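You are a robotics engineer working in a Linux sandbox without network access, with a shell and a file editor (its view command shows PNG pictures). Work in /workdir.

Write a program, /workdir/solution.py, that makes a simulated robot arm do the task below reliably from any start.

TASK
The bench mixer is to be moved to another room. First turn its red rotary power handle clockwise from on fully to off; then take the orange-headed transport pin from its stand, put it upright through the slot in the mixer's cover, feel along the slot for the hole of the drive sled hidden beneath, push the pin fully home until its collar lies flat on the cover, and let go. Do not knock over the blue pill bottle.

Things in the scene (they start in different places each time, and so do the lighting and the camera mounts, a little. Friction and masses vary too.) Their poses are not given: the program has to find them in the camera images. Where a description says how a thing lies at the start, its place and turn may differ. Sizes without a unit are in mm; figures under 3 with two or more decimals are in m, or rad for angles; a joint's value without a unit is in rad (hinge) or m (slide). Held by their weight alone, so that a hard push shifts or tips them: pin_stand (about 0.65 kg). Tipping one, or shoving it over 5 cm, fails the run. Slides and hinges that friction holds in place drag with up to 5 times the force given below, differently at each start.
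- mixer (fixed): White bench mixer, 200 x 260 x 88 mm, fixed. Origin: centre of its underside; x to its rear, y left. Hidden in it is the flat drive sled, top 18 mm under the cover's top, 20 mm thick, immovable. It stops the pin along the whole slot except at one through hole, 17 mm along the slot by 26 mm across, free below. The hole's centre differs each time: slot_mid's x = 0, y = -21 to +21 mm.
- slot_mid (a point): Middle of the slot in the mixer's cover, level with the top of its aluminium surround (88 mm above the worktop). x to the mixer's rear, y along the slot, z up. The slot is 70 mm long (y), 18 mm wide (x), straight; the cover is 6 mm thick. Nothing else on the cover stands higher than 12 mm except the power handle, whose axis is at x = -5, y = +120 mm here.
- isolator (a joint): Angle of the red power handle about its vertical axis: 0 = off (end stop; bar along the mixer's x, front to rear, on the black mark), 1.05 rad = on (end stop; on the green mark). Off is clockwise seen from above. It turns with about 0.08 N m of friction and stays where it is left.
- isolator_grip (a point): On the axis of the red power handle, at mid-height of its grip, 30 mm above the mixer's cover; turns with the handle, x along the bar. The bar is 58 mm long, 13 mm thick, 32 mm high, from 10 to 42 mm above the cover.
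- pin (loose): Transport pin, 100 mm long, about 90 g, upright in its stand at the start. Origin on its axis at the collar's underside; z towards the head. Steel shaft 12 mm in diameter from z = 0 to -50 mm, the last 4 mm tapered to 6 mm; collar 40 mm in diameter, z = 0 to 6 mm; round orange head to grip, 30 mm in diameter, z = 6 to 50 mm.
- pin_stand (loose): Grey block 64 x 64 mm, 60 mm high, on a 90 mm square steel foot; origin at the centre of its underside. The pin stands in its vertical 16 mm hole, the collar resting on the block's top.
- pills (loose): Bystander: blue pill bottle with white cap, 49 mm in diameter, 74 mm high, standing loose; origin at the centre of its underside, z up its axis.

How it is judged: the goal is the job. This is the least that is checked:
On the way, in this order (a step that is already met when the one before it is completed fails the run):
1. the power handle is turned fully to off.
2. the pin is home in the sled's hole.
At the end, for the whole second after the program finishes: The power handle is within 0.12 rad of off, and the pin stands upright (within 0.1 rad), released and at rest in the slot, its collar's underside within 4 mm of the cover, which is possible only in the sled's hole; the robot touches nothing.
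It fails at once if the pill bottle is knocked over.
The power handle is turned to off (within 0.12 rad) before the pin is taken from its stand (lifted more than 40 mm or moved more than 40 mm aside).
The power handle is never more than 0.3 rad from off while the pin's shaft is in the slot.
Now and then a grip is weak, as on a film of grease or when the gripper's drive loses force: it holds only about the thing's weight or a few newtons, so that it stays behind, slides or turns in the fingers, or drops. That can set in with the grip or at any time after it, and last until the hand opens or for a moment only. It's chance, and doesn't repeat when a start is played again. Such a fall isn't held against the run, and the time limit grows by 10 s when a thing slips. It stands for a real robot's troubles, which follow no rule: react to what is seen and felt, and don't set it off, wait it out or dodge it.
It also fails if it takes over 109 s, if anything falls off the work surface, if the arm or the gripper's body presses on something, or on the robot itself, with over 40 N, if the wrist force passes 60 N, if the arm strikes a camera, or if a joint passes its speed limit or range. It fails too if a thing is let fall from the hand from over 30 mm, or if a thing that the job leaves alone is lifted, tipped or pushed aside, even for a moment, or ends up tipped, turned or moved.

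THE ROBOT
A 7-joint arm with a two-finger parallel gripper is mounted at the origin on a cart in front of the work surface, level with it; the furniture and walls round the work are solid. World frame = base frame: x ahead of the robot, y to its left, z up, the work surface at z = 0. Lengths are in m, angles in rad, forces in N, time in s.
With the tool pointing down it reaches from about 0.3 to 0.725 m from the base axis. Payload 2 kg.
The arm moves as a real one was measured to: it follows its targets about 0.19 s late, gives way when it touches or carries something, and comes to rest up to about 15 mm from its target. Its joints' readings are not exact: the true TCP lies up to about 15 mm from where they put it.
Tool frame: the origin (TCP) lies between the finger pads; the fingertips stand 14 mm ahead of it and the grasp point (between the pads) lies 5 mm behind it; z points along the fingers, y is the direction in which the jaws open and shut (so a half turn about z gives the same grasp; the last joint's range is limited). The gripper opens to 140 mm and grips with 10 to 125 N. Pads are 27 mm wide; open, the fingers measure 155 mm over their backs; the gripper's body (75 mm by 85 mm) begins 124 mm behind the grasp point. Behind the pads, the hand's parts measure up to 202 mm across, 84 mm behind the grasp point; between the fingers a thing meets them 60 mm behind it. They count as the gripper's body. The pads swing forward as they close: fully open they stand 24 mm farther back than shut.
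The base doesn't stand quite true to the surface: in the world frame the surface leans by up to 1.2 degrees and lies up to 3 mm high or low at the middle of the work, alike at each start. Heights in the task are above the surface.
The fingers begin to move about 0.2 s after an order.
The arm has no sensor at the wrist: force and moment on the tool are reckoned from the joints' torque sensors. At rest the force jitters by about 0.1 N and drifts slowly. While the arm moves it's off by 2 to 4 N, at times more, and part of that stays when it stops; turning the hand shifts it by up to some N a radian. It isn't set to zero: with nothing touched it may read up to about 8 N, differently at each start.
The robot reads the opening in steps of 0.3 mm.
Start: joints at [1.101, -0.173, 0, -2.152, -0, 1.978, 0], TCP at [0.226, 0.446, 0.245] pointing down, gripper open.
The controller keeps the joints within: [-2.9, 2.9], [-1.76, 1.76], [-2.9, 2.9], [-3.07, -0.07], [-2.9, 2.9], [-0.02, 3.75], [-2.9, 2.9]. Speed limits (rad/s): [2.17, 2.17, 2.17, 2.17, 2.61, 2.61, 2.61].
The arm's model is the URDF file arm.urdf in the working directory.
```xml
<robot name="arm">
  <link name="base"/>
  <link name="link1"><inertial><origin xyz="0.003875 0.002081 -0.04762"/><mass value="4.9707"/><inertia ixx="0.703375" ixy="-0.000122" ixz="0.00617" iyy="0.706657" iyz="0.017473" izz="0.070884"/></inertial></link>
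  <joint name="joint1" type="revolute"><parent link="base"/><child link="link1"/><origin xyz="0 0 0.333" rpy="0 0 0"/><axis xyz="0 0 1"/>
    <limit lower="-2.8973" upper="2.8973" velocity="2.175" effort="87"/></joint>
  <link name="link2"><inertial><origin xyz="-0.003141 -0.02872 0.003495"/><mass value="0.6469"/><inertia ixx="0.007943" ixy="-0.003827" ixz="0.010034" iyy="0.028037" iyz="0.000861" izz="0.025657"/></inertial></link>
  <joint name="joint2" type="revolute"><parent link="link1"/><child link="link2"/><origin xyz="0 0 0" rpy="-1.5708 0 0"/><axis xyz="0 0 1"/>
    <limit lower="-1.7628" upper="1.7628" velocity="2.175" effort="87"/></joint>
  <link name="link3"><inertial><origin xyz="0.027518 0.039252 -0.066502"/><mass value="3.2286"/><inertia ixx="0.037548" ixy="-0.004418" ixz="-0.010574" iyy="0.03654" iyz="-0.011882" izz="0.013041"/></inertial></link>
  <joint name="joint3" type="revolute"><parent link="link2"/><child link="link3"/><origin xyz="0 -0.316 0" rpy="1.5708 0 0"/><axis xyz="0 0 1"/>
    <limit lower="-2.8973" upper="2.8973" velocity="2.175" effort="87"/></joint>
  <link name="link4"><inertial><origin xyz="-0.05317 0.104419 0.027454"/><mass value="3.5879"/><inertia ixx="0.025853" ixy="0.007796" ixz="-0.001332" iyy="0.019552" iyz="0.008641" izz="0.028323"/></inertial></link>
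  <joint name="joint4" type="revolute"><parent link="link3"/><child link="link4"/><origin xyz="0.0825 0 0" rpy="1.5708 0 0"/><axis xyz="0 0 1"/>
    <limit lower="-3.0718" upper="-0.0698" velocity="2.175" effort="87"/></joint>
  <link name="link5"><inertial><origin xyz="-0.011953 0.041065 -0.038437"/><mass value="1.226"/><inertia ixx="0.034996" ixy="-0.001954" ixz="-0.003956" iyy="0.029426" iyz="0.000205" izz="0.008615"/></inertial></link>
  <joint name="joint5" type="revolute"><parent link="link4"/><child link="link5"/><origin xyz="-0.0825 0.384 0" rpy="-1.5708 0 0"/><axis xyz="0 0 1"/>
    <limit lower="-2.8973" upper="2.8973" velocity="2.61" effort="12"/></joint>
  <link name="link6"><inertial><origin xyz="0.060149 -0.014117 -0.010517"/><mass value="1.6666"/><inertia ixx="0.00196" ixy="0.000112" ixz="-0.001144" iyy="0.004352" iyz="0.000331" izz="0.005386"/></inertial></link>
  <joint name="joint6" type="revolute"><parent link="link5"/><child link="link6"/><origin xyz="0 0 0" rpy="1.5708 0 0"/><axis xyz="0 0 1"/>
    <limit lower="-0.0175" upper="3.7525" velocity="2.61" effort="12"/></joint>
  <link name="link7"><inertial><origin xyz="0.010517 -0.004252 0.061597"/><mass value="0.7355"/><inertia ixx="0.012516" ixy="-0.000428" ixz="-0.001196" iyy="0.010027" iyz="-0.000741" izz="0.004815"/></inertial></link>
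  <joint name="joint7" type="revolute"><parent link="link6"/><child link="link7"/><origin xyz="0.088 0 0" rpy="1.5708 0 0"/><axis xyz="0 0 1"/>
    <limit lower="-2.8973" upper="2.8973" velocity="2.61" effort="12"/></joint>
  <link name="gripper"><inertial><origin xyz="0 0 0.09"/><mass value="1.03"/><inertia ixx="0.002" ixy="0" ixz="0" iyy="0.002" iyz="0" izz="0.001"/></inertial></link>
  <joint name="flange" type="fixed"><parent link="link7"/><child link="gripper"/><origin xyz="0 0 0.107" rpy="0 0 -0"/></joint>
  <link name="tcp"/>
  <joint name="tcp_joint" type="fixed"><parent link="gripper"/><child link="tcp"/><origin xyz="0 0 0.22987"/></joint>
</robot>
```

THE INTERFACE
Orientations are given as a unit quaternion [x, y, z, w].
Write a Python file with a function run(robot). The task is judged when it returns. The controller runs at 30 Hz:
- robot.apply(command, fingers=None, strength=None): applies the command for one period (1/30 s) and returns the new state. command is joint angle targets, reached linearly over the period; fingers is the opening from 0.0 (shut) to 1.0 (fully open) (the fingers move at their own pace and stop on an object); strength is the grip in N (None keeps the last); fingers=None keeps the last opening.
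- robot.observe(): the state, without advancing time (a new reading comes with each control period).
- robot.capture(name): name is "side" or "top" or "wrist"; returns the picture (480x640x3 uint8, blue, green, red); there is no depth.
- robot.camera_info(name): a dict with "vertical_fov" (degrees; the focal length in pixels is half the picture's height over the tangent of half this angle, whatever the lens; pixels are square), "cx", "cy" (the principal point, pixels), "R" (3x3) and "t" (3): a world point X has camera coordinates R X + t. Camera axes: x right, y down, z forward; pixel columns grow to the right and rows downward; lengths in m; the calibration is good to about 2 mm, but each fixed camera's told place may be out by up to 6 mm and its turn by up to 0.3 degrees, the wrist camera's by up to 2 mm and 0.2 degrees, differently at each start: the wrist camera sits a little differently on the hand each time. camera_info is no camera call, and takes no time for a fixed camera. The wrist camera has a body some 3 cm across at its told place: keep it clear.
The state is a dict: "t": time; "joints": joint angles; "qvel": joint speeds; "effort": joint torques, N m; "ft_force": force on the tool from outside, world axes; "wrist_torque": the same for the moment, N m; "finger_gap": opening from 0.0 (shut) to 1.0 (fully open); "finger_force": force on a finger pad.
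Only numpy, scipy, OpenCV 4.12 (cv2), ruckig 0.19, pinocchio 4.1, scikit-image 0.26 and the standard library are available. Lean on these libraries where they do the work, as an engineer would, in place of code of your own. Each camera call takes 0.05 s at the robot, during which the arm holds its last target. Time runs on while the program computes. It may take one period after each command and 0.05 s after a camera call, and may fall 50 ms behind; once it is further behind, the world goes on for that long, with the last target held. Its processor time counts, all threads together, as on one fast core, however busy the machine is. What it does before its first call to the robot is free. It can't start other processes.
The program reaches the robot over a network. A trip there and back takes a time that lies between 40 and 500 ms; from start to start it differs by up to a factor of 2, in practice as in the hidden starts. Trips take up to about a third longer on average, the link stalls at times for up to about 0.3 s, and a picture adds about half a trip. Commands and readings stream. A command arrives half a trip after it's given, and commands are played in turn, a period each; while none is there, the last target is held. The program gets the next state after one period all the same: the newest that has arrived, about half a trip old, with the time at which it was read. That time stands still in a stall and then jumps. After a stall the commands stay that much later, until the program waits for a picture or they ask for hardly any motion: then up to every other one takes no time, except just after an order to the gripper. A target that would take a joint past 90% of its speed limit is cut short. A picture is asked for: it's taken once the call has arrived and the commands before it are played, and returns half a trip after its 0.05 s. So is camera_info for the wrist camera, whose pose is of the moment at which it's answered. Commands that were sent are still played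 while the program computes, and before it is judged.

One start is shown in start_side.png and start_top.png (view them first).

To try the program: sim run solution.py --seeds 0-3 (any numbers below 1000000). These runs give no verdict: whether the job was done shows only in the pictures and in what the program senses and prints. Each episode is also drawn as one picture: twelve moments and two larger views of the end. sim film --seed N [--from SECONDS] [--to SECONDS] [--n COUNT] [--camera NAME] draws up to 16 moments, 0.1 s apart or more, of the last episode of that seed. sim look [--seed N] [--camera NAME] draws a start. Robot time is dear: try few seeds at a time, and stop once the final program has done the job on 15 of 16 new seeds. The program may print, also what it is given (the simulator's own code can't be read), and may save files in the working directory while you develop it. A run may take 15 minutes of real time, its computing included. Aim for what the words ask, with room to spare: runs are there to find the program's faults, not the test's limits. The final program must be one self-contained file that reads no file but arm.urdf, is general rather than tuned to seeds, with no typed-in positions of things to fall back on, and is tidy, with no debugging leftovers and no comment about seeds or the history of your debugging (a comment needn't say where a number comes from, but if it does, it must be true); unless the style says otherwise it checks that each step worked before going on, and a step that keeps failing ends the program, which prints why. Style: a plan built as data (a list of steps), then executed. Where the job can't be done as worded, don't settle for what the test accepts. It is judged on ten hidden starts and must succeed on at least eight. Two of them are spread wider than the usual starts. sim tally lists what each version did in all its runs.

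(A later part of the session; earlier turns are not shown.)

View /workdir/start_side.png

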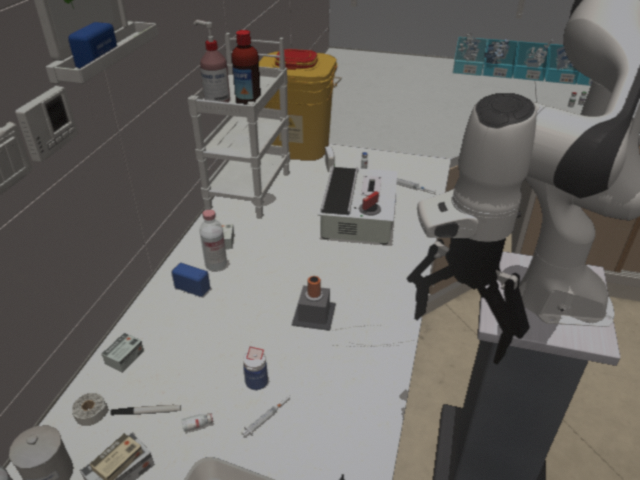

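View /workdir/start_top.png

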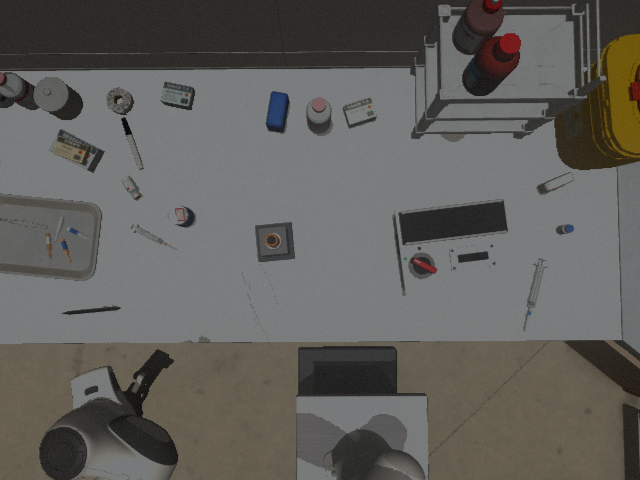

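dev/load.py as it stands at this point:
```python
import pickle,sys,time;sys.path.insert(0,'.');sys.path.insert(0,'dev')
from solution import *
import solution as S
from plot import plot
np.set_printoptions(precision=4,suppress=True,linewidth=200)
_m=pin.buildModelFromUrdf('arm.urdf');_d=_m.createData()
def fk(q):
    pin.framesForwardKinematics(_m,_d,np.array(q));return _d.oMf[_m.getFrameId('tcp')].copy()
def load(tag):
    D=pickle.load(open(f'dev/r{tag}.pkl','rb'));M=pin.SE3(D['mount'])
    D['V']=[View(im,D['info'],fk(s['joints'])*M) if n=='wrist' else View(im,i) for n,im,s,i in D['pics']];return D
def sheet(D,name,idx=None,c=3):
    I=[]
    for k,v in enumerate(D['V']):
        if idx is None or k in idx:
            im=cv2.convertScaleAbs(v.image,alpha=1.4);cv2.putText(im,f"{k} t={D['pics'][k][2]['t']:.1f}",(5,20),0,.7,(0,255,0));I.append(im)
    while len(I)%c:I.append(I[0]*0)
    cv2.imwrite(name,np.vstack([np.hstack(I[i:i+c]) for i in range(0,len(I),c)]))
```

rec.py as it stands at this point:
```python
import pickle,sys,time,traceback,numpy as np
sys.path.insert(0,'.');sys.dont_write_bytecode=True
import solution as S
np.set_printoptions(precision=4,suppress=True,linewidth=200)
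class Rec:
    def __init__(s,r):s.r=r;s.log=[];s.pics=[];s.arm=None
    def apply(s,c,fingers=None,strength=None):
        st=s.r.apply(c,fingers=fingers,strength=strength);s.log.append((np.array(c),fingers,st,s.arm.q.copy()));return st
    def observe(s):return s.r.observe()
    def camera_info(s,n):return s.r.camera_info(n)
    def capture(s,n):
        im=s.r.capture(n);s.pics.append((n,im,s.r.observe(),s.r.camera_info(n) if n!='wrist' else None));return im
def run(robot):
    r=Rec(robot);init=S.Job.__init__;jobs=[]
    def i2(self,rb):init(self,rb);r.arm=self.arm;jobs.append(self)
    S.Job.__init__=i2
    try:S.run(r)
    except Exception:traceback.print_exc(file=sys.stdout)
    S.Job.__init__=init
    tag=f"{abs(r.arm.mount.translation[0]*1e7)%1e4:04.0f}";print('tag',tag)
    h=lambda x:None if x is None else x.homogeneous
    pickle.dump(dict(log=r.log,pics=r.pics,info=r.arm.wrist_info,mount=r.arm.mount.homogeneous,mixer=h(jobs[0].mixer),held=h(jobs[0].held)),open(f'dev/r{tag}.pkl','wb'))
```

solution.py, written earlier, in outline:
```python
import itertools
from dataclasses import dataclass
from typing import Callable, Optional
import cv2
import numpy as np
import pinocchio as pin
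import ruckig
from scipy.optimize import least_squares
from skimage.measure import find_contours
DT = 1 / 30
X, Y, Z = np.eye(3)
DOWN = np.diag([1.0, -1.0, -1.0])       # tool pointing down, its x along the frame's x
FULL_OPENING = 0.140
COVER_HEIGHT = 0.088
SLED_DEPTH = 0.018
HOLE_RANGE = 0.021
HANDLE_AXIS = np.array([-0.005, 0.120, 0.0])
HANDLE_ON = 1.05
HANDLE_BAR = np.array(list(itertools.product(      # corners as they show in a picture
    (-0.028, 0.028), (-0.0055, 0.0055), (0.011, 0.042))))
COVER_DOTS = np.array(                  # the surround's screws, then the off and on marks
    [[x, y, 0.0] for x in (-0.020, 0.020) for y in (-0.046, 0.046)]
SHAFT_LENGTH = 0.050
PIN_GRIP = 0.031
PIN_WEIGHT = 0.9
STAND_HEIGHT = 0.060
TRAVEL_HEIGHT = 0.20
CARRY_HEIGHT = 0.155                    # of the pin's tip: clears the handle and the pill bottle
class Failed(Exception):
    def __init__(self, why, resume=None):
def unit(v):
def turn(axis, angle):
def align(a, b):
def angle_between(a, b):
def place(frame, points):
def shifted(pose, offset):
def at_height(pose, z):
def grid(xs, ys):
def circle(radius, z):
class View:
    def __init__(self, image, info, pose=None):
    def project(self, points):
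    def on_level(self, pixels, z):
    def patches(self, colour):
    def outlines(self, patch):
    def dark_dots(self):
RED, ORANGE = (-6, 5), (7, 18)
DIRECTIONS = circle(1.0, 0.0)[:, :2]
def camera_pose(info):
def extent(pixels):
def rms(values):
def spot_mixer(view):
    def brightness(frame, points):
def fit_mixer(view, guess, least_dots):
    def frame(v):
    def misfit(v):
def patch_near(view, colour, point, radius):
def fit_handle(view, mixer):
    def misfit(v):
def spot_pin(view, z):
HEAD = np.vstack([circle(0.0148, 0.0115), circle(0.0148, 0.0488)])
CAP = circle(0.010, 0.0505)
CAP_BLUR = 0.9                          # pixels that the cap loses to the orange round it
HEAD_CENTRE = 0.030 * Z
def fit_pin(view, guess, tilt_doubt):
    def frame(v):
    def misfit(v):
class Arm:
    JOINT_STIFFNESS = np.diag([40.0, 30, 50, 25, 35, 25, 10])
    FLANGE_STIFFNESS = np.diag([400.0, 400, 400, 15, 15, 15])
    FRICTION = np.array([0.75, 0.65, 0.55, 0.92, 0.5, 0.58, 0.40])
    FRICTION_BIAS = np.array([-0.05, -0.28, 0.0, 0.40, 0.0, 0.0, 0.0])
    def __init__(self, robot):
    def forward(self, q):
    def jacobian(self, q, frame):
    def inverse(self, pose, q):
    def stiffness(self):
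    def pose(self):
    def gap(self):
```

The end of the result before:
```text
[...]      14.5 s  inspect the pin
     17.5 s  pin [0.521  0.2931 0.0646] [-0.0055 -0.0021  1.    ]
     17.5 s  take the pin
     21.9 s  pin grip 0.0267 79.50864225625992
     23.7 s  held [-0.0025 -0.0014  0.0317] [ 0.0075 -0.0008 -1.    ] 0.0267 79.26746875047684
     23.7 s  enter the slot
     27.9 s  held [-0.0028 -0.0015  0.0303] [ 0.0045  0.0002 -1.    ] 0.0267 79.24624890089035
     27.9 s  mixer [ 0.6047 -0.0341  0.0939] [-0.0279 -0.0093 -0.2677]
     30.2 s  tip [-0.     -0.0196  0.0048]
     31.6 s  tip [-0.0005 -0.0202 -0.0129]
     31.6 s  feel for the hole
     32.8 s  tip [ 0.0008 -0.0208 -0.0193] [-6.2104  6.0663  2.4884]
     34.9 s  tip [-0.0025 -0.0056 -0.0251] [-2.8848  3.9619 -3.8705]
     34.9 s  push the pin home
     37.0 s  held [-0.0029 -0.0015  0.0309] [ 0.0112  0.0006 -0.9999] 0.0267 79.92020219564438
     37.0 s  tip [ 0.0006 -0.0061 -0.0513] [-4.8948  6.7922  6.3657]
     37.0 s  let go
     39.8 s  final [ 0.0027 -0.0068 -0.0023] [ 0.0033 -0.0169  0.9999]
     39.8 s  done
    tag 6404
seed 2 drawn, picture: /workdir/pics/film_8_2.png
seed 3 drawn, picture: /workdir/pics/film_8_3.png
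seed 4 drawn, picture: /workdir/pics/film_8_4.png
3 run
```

```bash
cd /workdir; cat > dev/tr.py <<'E'
from load import *
D=load(sys.argv[1]);a,b=map(float,sys.argv[2:4]);M=pin.SE3(D['mixer']);L=[l for l in D['log'] if a<l[2]['t']<b]
t=[l[2]['t'] for l in L];P=np.array([M.actInv(fk(l[2]['joints']).translation) for l in L]);G=np.array([M.actInv(fk(l[3]).translation) for l in L])
plot([('xyz'[j],t,np.c_[P[:,j],G[:,j]]) for j in range(3)]+[('F',t,[l[2]['ft_force'] for l in L]),('gap',t,[min(l[2]['finger_gap']*.14,.04) for l in L]),('ff',t,[l[2]['finger_force'] for l in L])],'m1.png')
E
python3 dev/tr.py 6457 23 47
```

View /workdir/m1.png

View /workdir/pics/film_8_2.png

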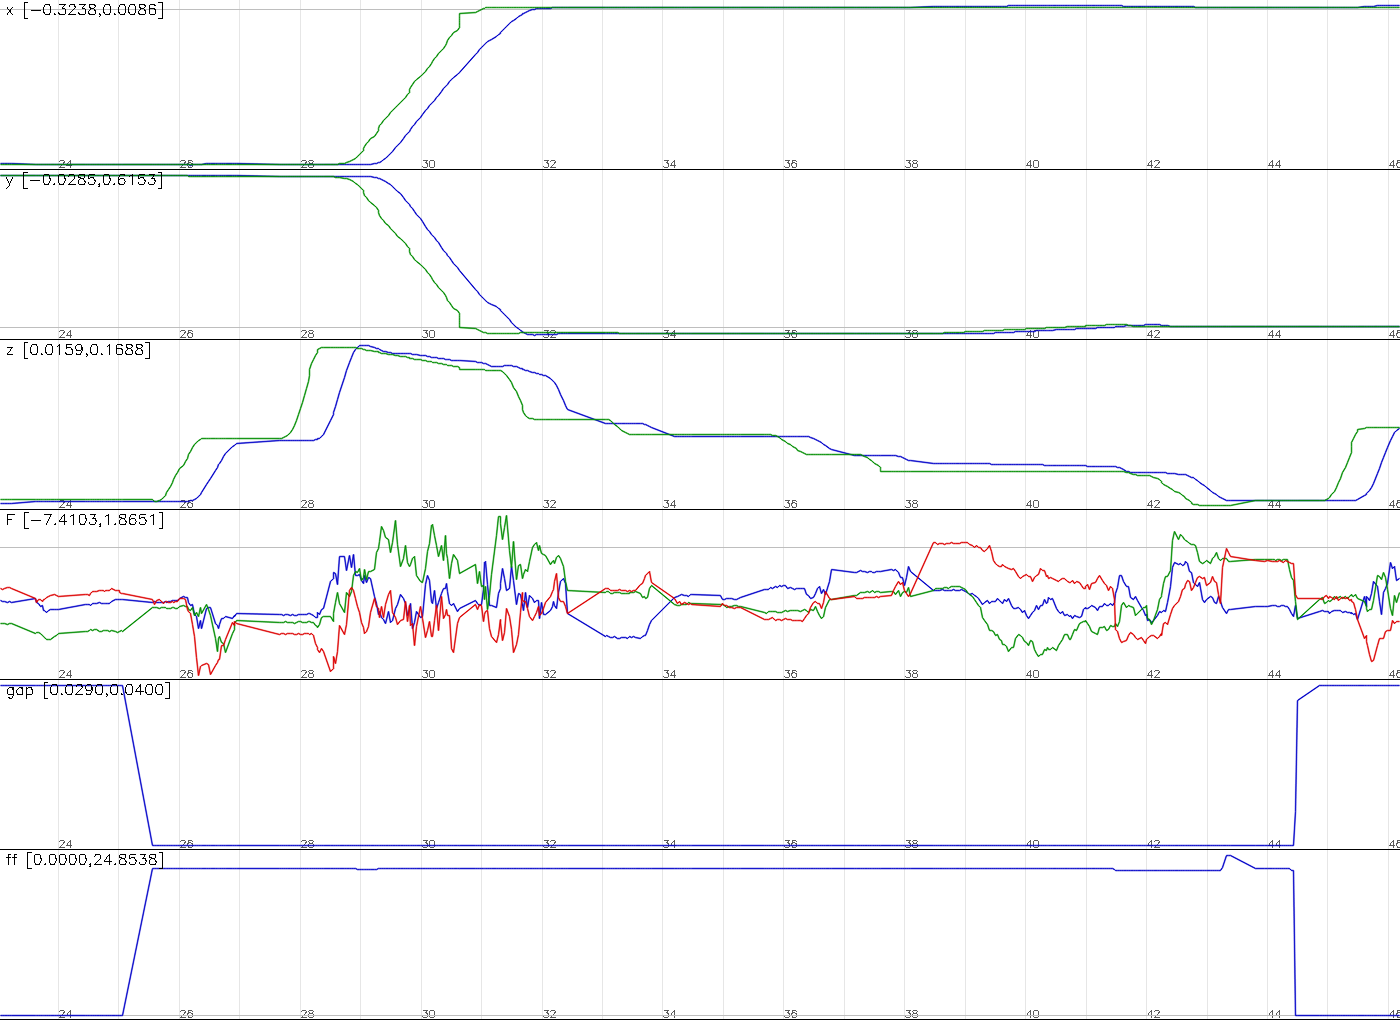

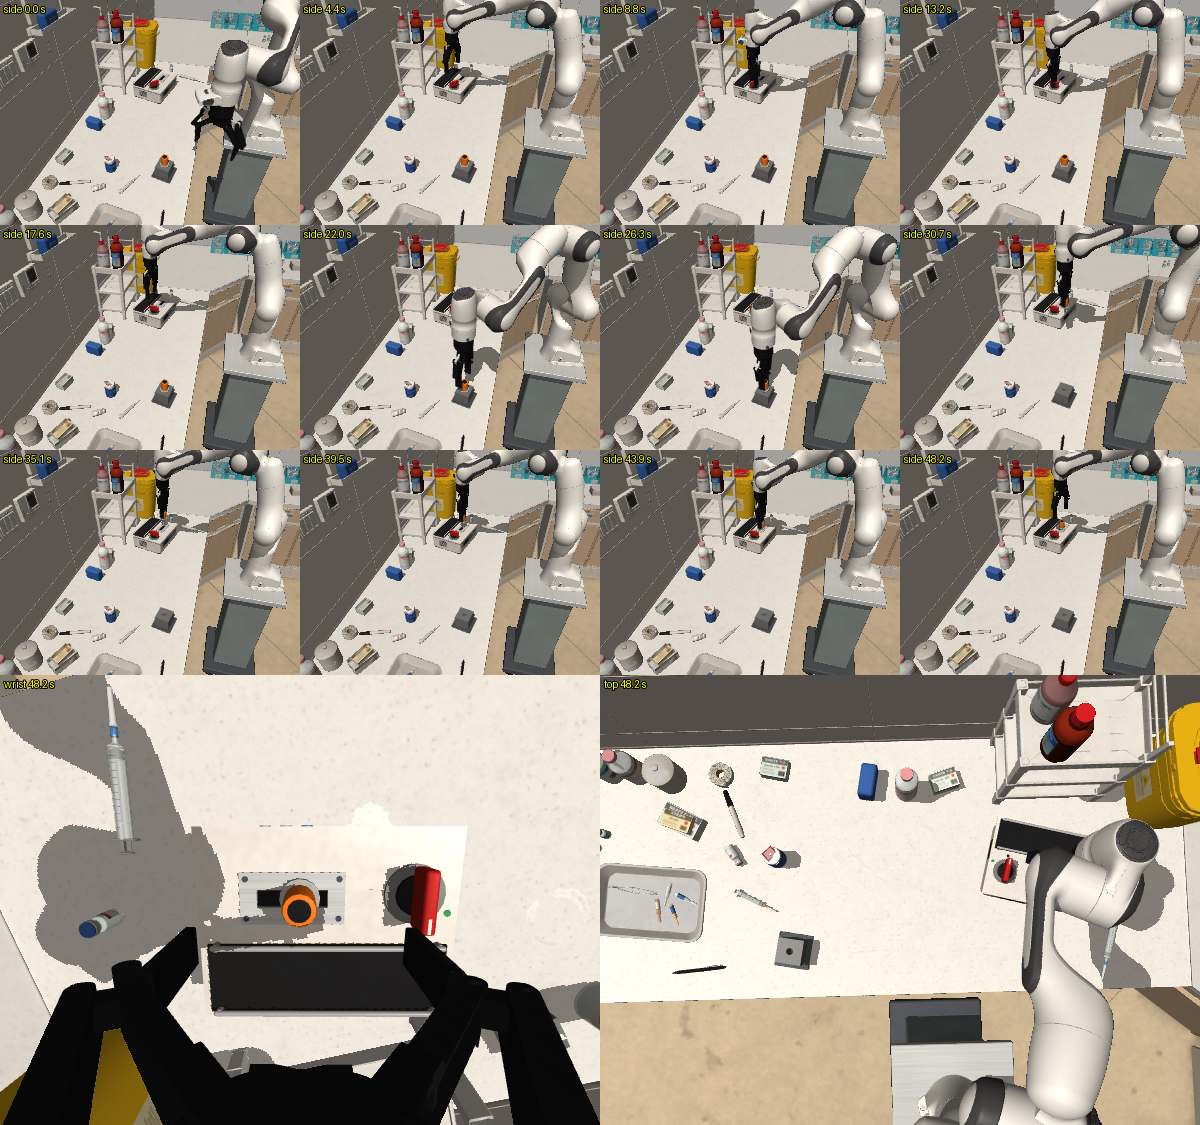

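```bash
cd /workdir; cat > probe3.py <<'E'
import sys;sys.path.insert(0,'.')
import rec,solution as S,numpy as np
from solution import *
def exp(j):
    a=j.arm;home=pin.SE3(DOWN,np.array([.25,.42,.25]))
    above=j.tip_at(0,0,.067);a.move(at_height(a.target,above.translation[2]));n=[0]
    def drop():
        n[0]+=1
        if n[0]==12:a.opening=.036
    a.move(above,until=drop);a.opening=.14;a.rest();a.overview();a.move(home);a.rest();v=a.overview();a.overview('side');h=spot_pin(v,.02);print(h)
    for o in ([.08,0,.17],[.0,0,.17],[.16,0,.17],[.08,.08,.17],[.08,-.08,.17]):
        a.move(pin.SE3(DOWN,h+o));a.look()
S.PLAN[1:]=[S.PLAN[1],S.PLAN[4],S.PLAN[5],Step('exp',exp,1)]
run=rec.run
E
sim run probe3.py --seeds 4-5
```

```text
seed 4: ran (31.83 s, 0.05 s of it while the program computed)
  peaks (forces smoothed over 0.04 s; joint_speed as a share of its limit): {'wrist_N': 3.96, 'joint_speed': 0.43}
  printed:
      0.1 s  survey the bench
      0.5 s  inspect the mixer
      3.8 s  handle at 1.02 rad [ 0.6045 -0.0326  0.0939] [-0.0185 -0.0058 -0.2676]
      3.8 s  inspect the pin
      6.8 s  pin [0.5208 0.2931 0.065 ] [-0.0031 -0.0024  1.    ]
      6.8 s  take the pin
     11.0 s  pin grip 0.0267 79.31762516498566
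     12.8 s  held [-0.0021 -0.0014  0.0323] [ 0.0051 -0.001  -1.    ] 0.0267 79.05735835433006
     12.8 s  exp
    [0.4546 0.2149 0.02  ]
     30.4 s  done
    tag 6404
seed 5: ran (28.17 s, 0.07 s of it while the program computed)
  peaks (forces smoothed over 0.04 s; joint_speed as a share of its limit): {'wrist_N': 4.35, 'joint_speed': 0.53}
  printed:
      0.1 s  survey the bench
      0.7 s  inspect the mixer
      3.9 s  handle at 0.99 rad [ 0.5525 -0.0244  0.0937] [-0.0135 -0.0016 -0.1469]
      3.9 s  inspect the pin
      6.7 s  pin [0.5281 0.2731 0.0631] [-0.0016 -0.0021  1.    ]
      6.7 s  take the pin
     11.2 s  pin grip 0.0267 79.23469796776772
     13.0 s  held [-0.0023 -0.002   0.0297] [ 0.0046 -0.0002 -1.    ] 0.0267 79.19332265853882
     13.0 s  exp
    [0.6644 0.2174 0.02  ]
     26.6 s  failed: the arm cannot reach there
     26.6 s  giving up: 'exp' keeps failing
    tag 6457
seed 4 drawn, picture: /workdir/pics/film_10_4.png
seed 5 drawn, picture: /workdir/pics/film_10_5.png
2 run
```

```bash
cd /workdir; cp dev/r6404.pkl dev/rdropA.pkl; cp dev/r6457.pkl dev/rdropB.pkl; cat > dev/t6.py <<'E'
from load import *
sheet(load('dropA'),'m1.png',range(4,13));sheet(load('dropB'),'m2.png',range(4,10))
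E
python3 dev/t6.py
```

View /workdir/m1.png

View /workdir/m2.png

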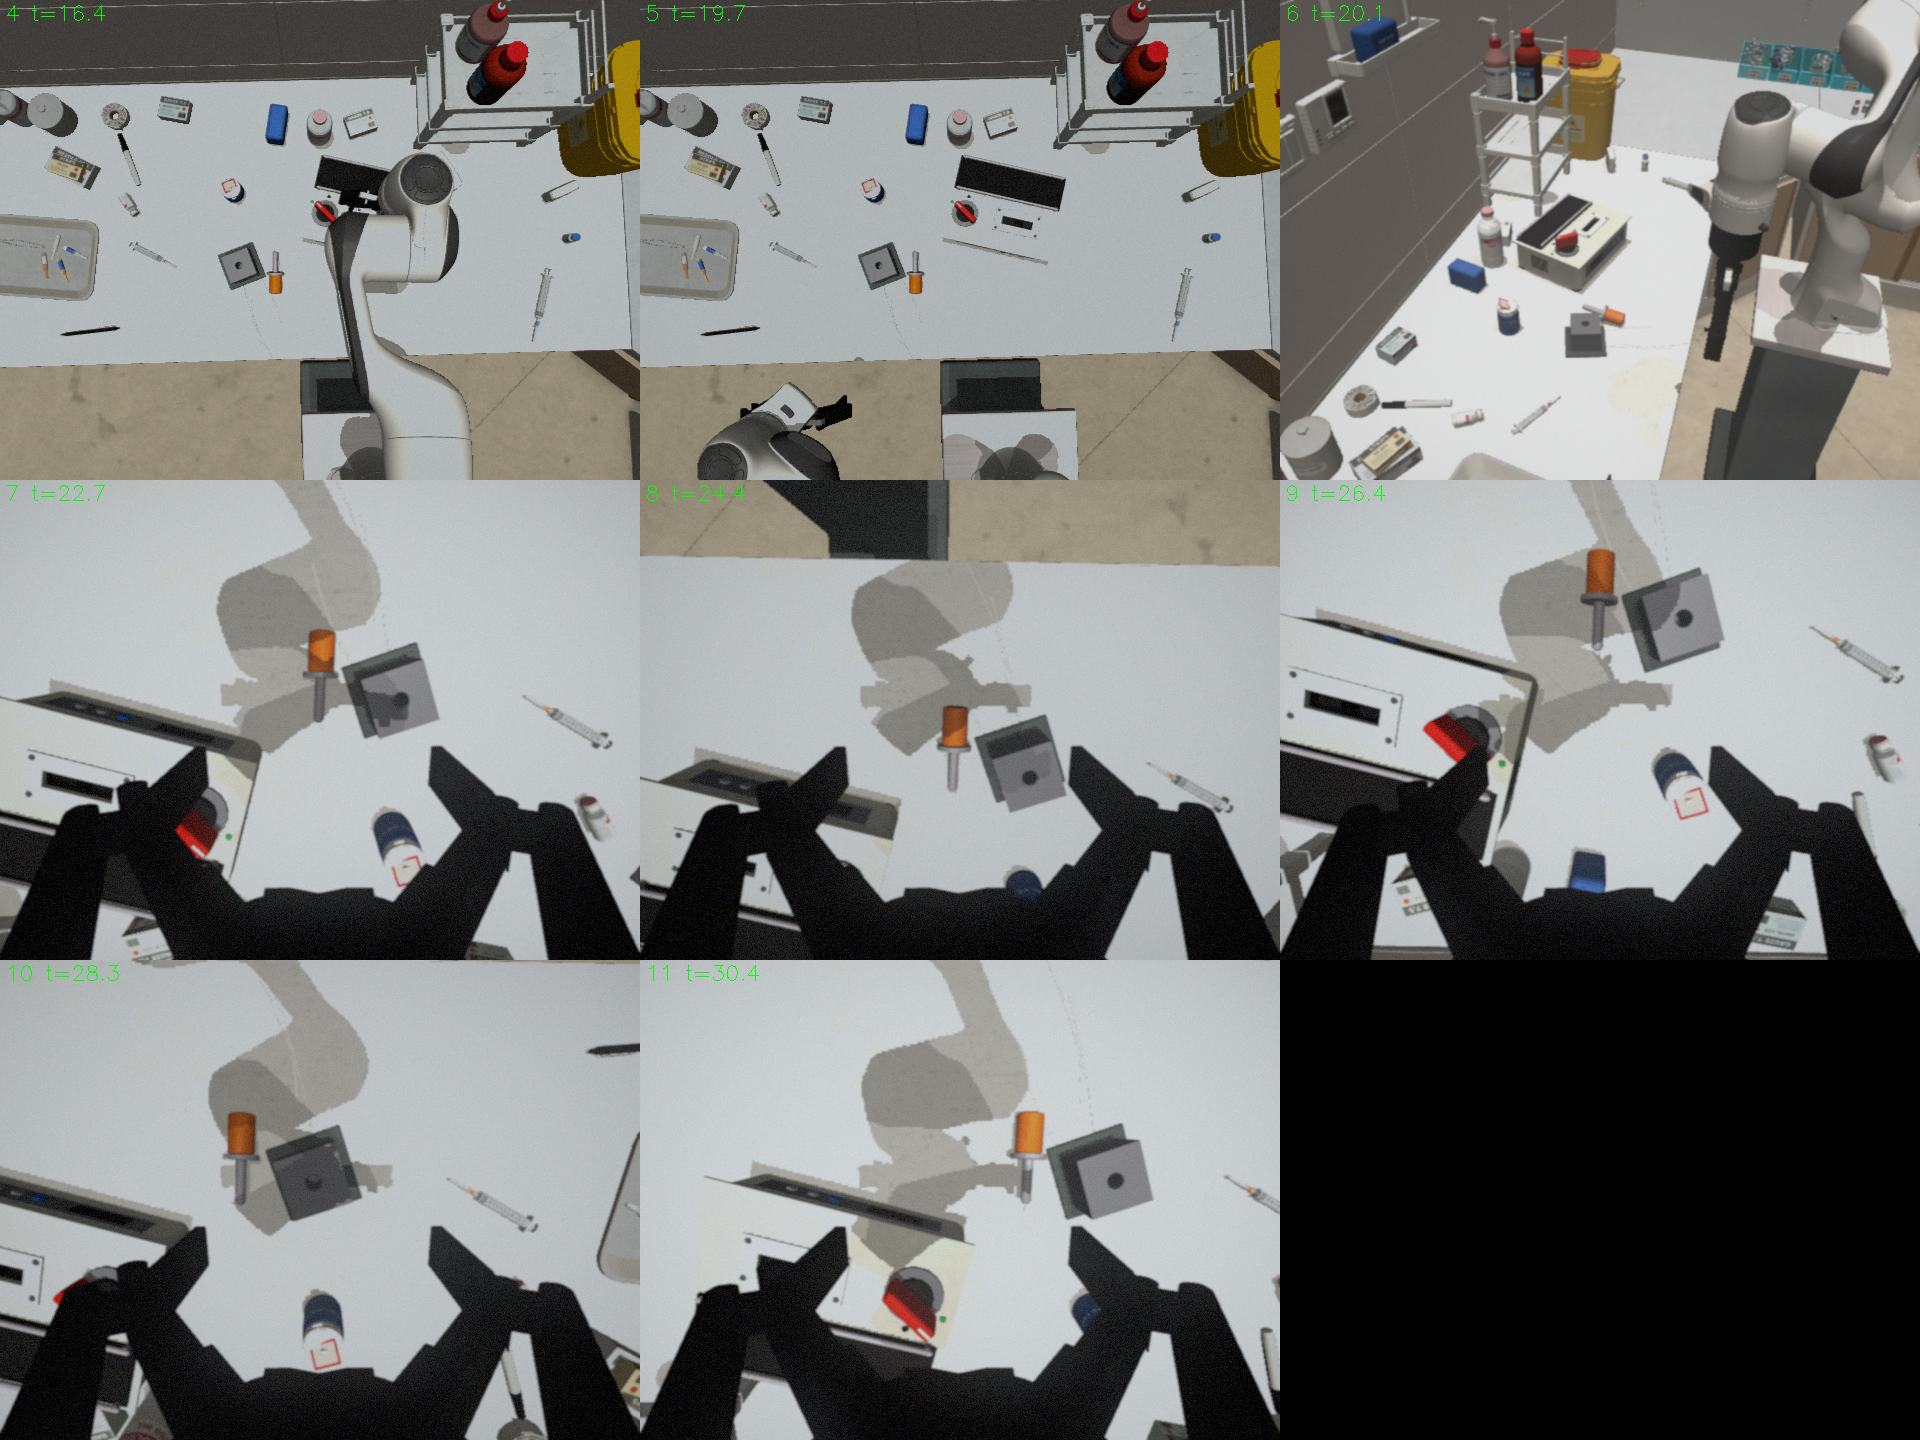

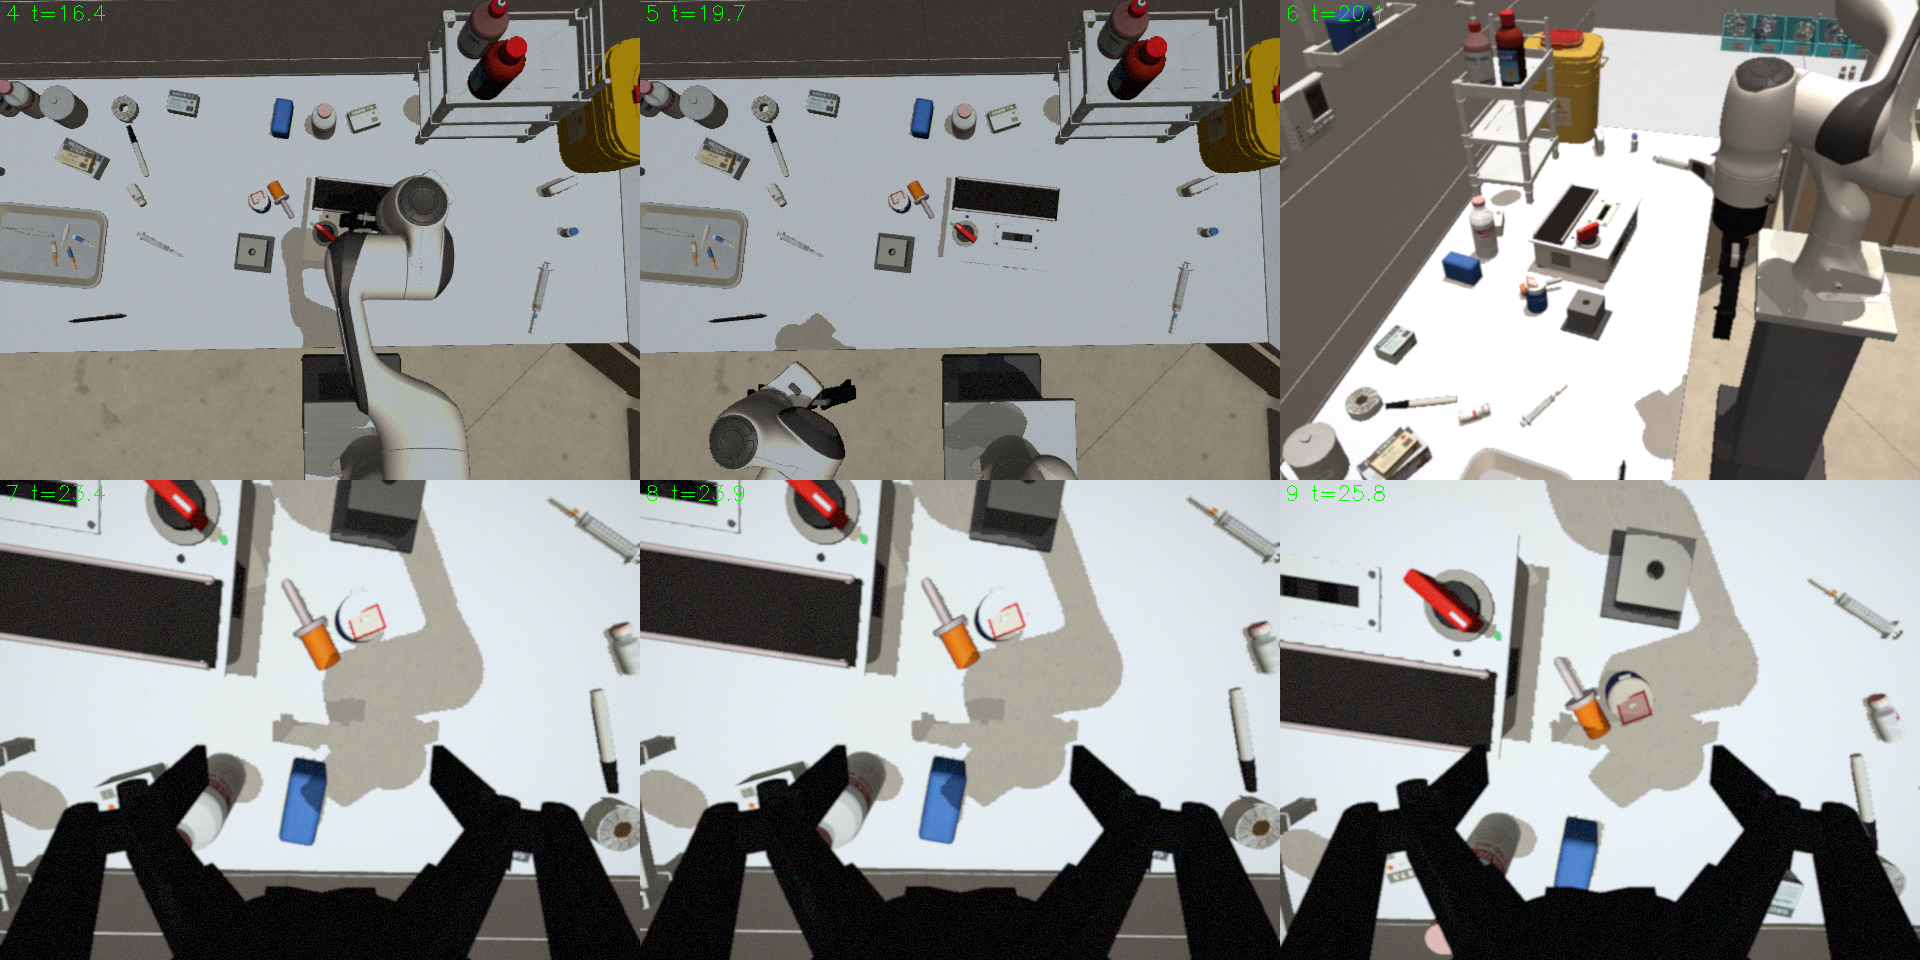

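```bash
cd /workdir; cat > dev/t7.py <<'E'
from load import *
A=load('dropA');B=load('dropB');out=[]
for D,ks,h in [(A,(7,8,9,10,11),[.4546,.2149,.02]),(B,(7,9),[.6644,.2174,.02])]:
  for k in ks:
    v=D['V'][k];p=patch_near(v,ORANGE,np.array(h),.06);c=np.round(p.mean(0)).astype(int)-[45,30 if D is A else 70];s=4
    im=cv2.resize(v.image[c[1]:c[1]+110,c[0]:c[0]+110],None,fx=s,fy=s,interpolation=cv2.INTER_CUBIC)
    for e in v.outlines(p):cv2.polylines(im,[np.round((e-c+.5)*s-.5).astype(np.int32)],True,(0,255,0),1)
    out.append(im);print(np.array(cv2.minAreaRect(v.on_level(v.outlines(p)[0],.025)[:,:2].astype(np.float32)*1000)[1]))
v=B['V'][5];out.append(cv2.resize(cv2.convertScaleAbs(v.image[170:280,220:330],alpha=1.5),None,fx=4,fy=4,interpolation=cv2.INTER_CUBIC))
cv2.imwrite('m1.png',np.vstack([np.hstack(out[:4]),np.hstack(out[4:])]))
E
python3 dev/t7.py
```

View /workdir/m1.png

```text
[28.8909 45.1629]
[29.8138 47.5935]
[28.9321 43.1025]
[30.1592 45.2189]
[29.2092 44.5853]
[44.3353 28.6456]
[44.0191 29.4383]
```

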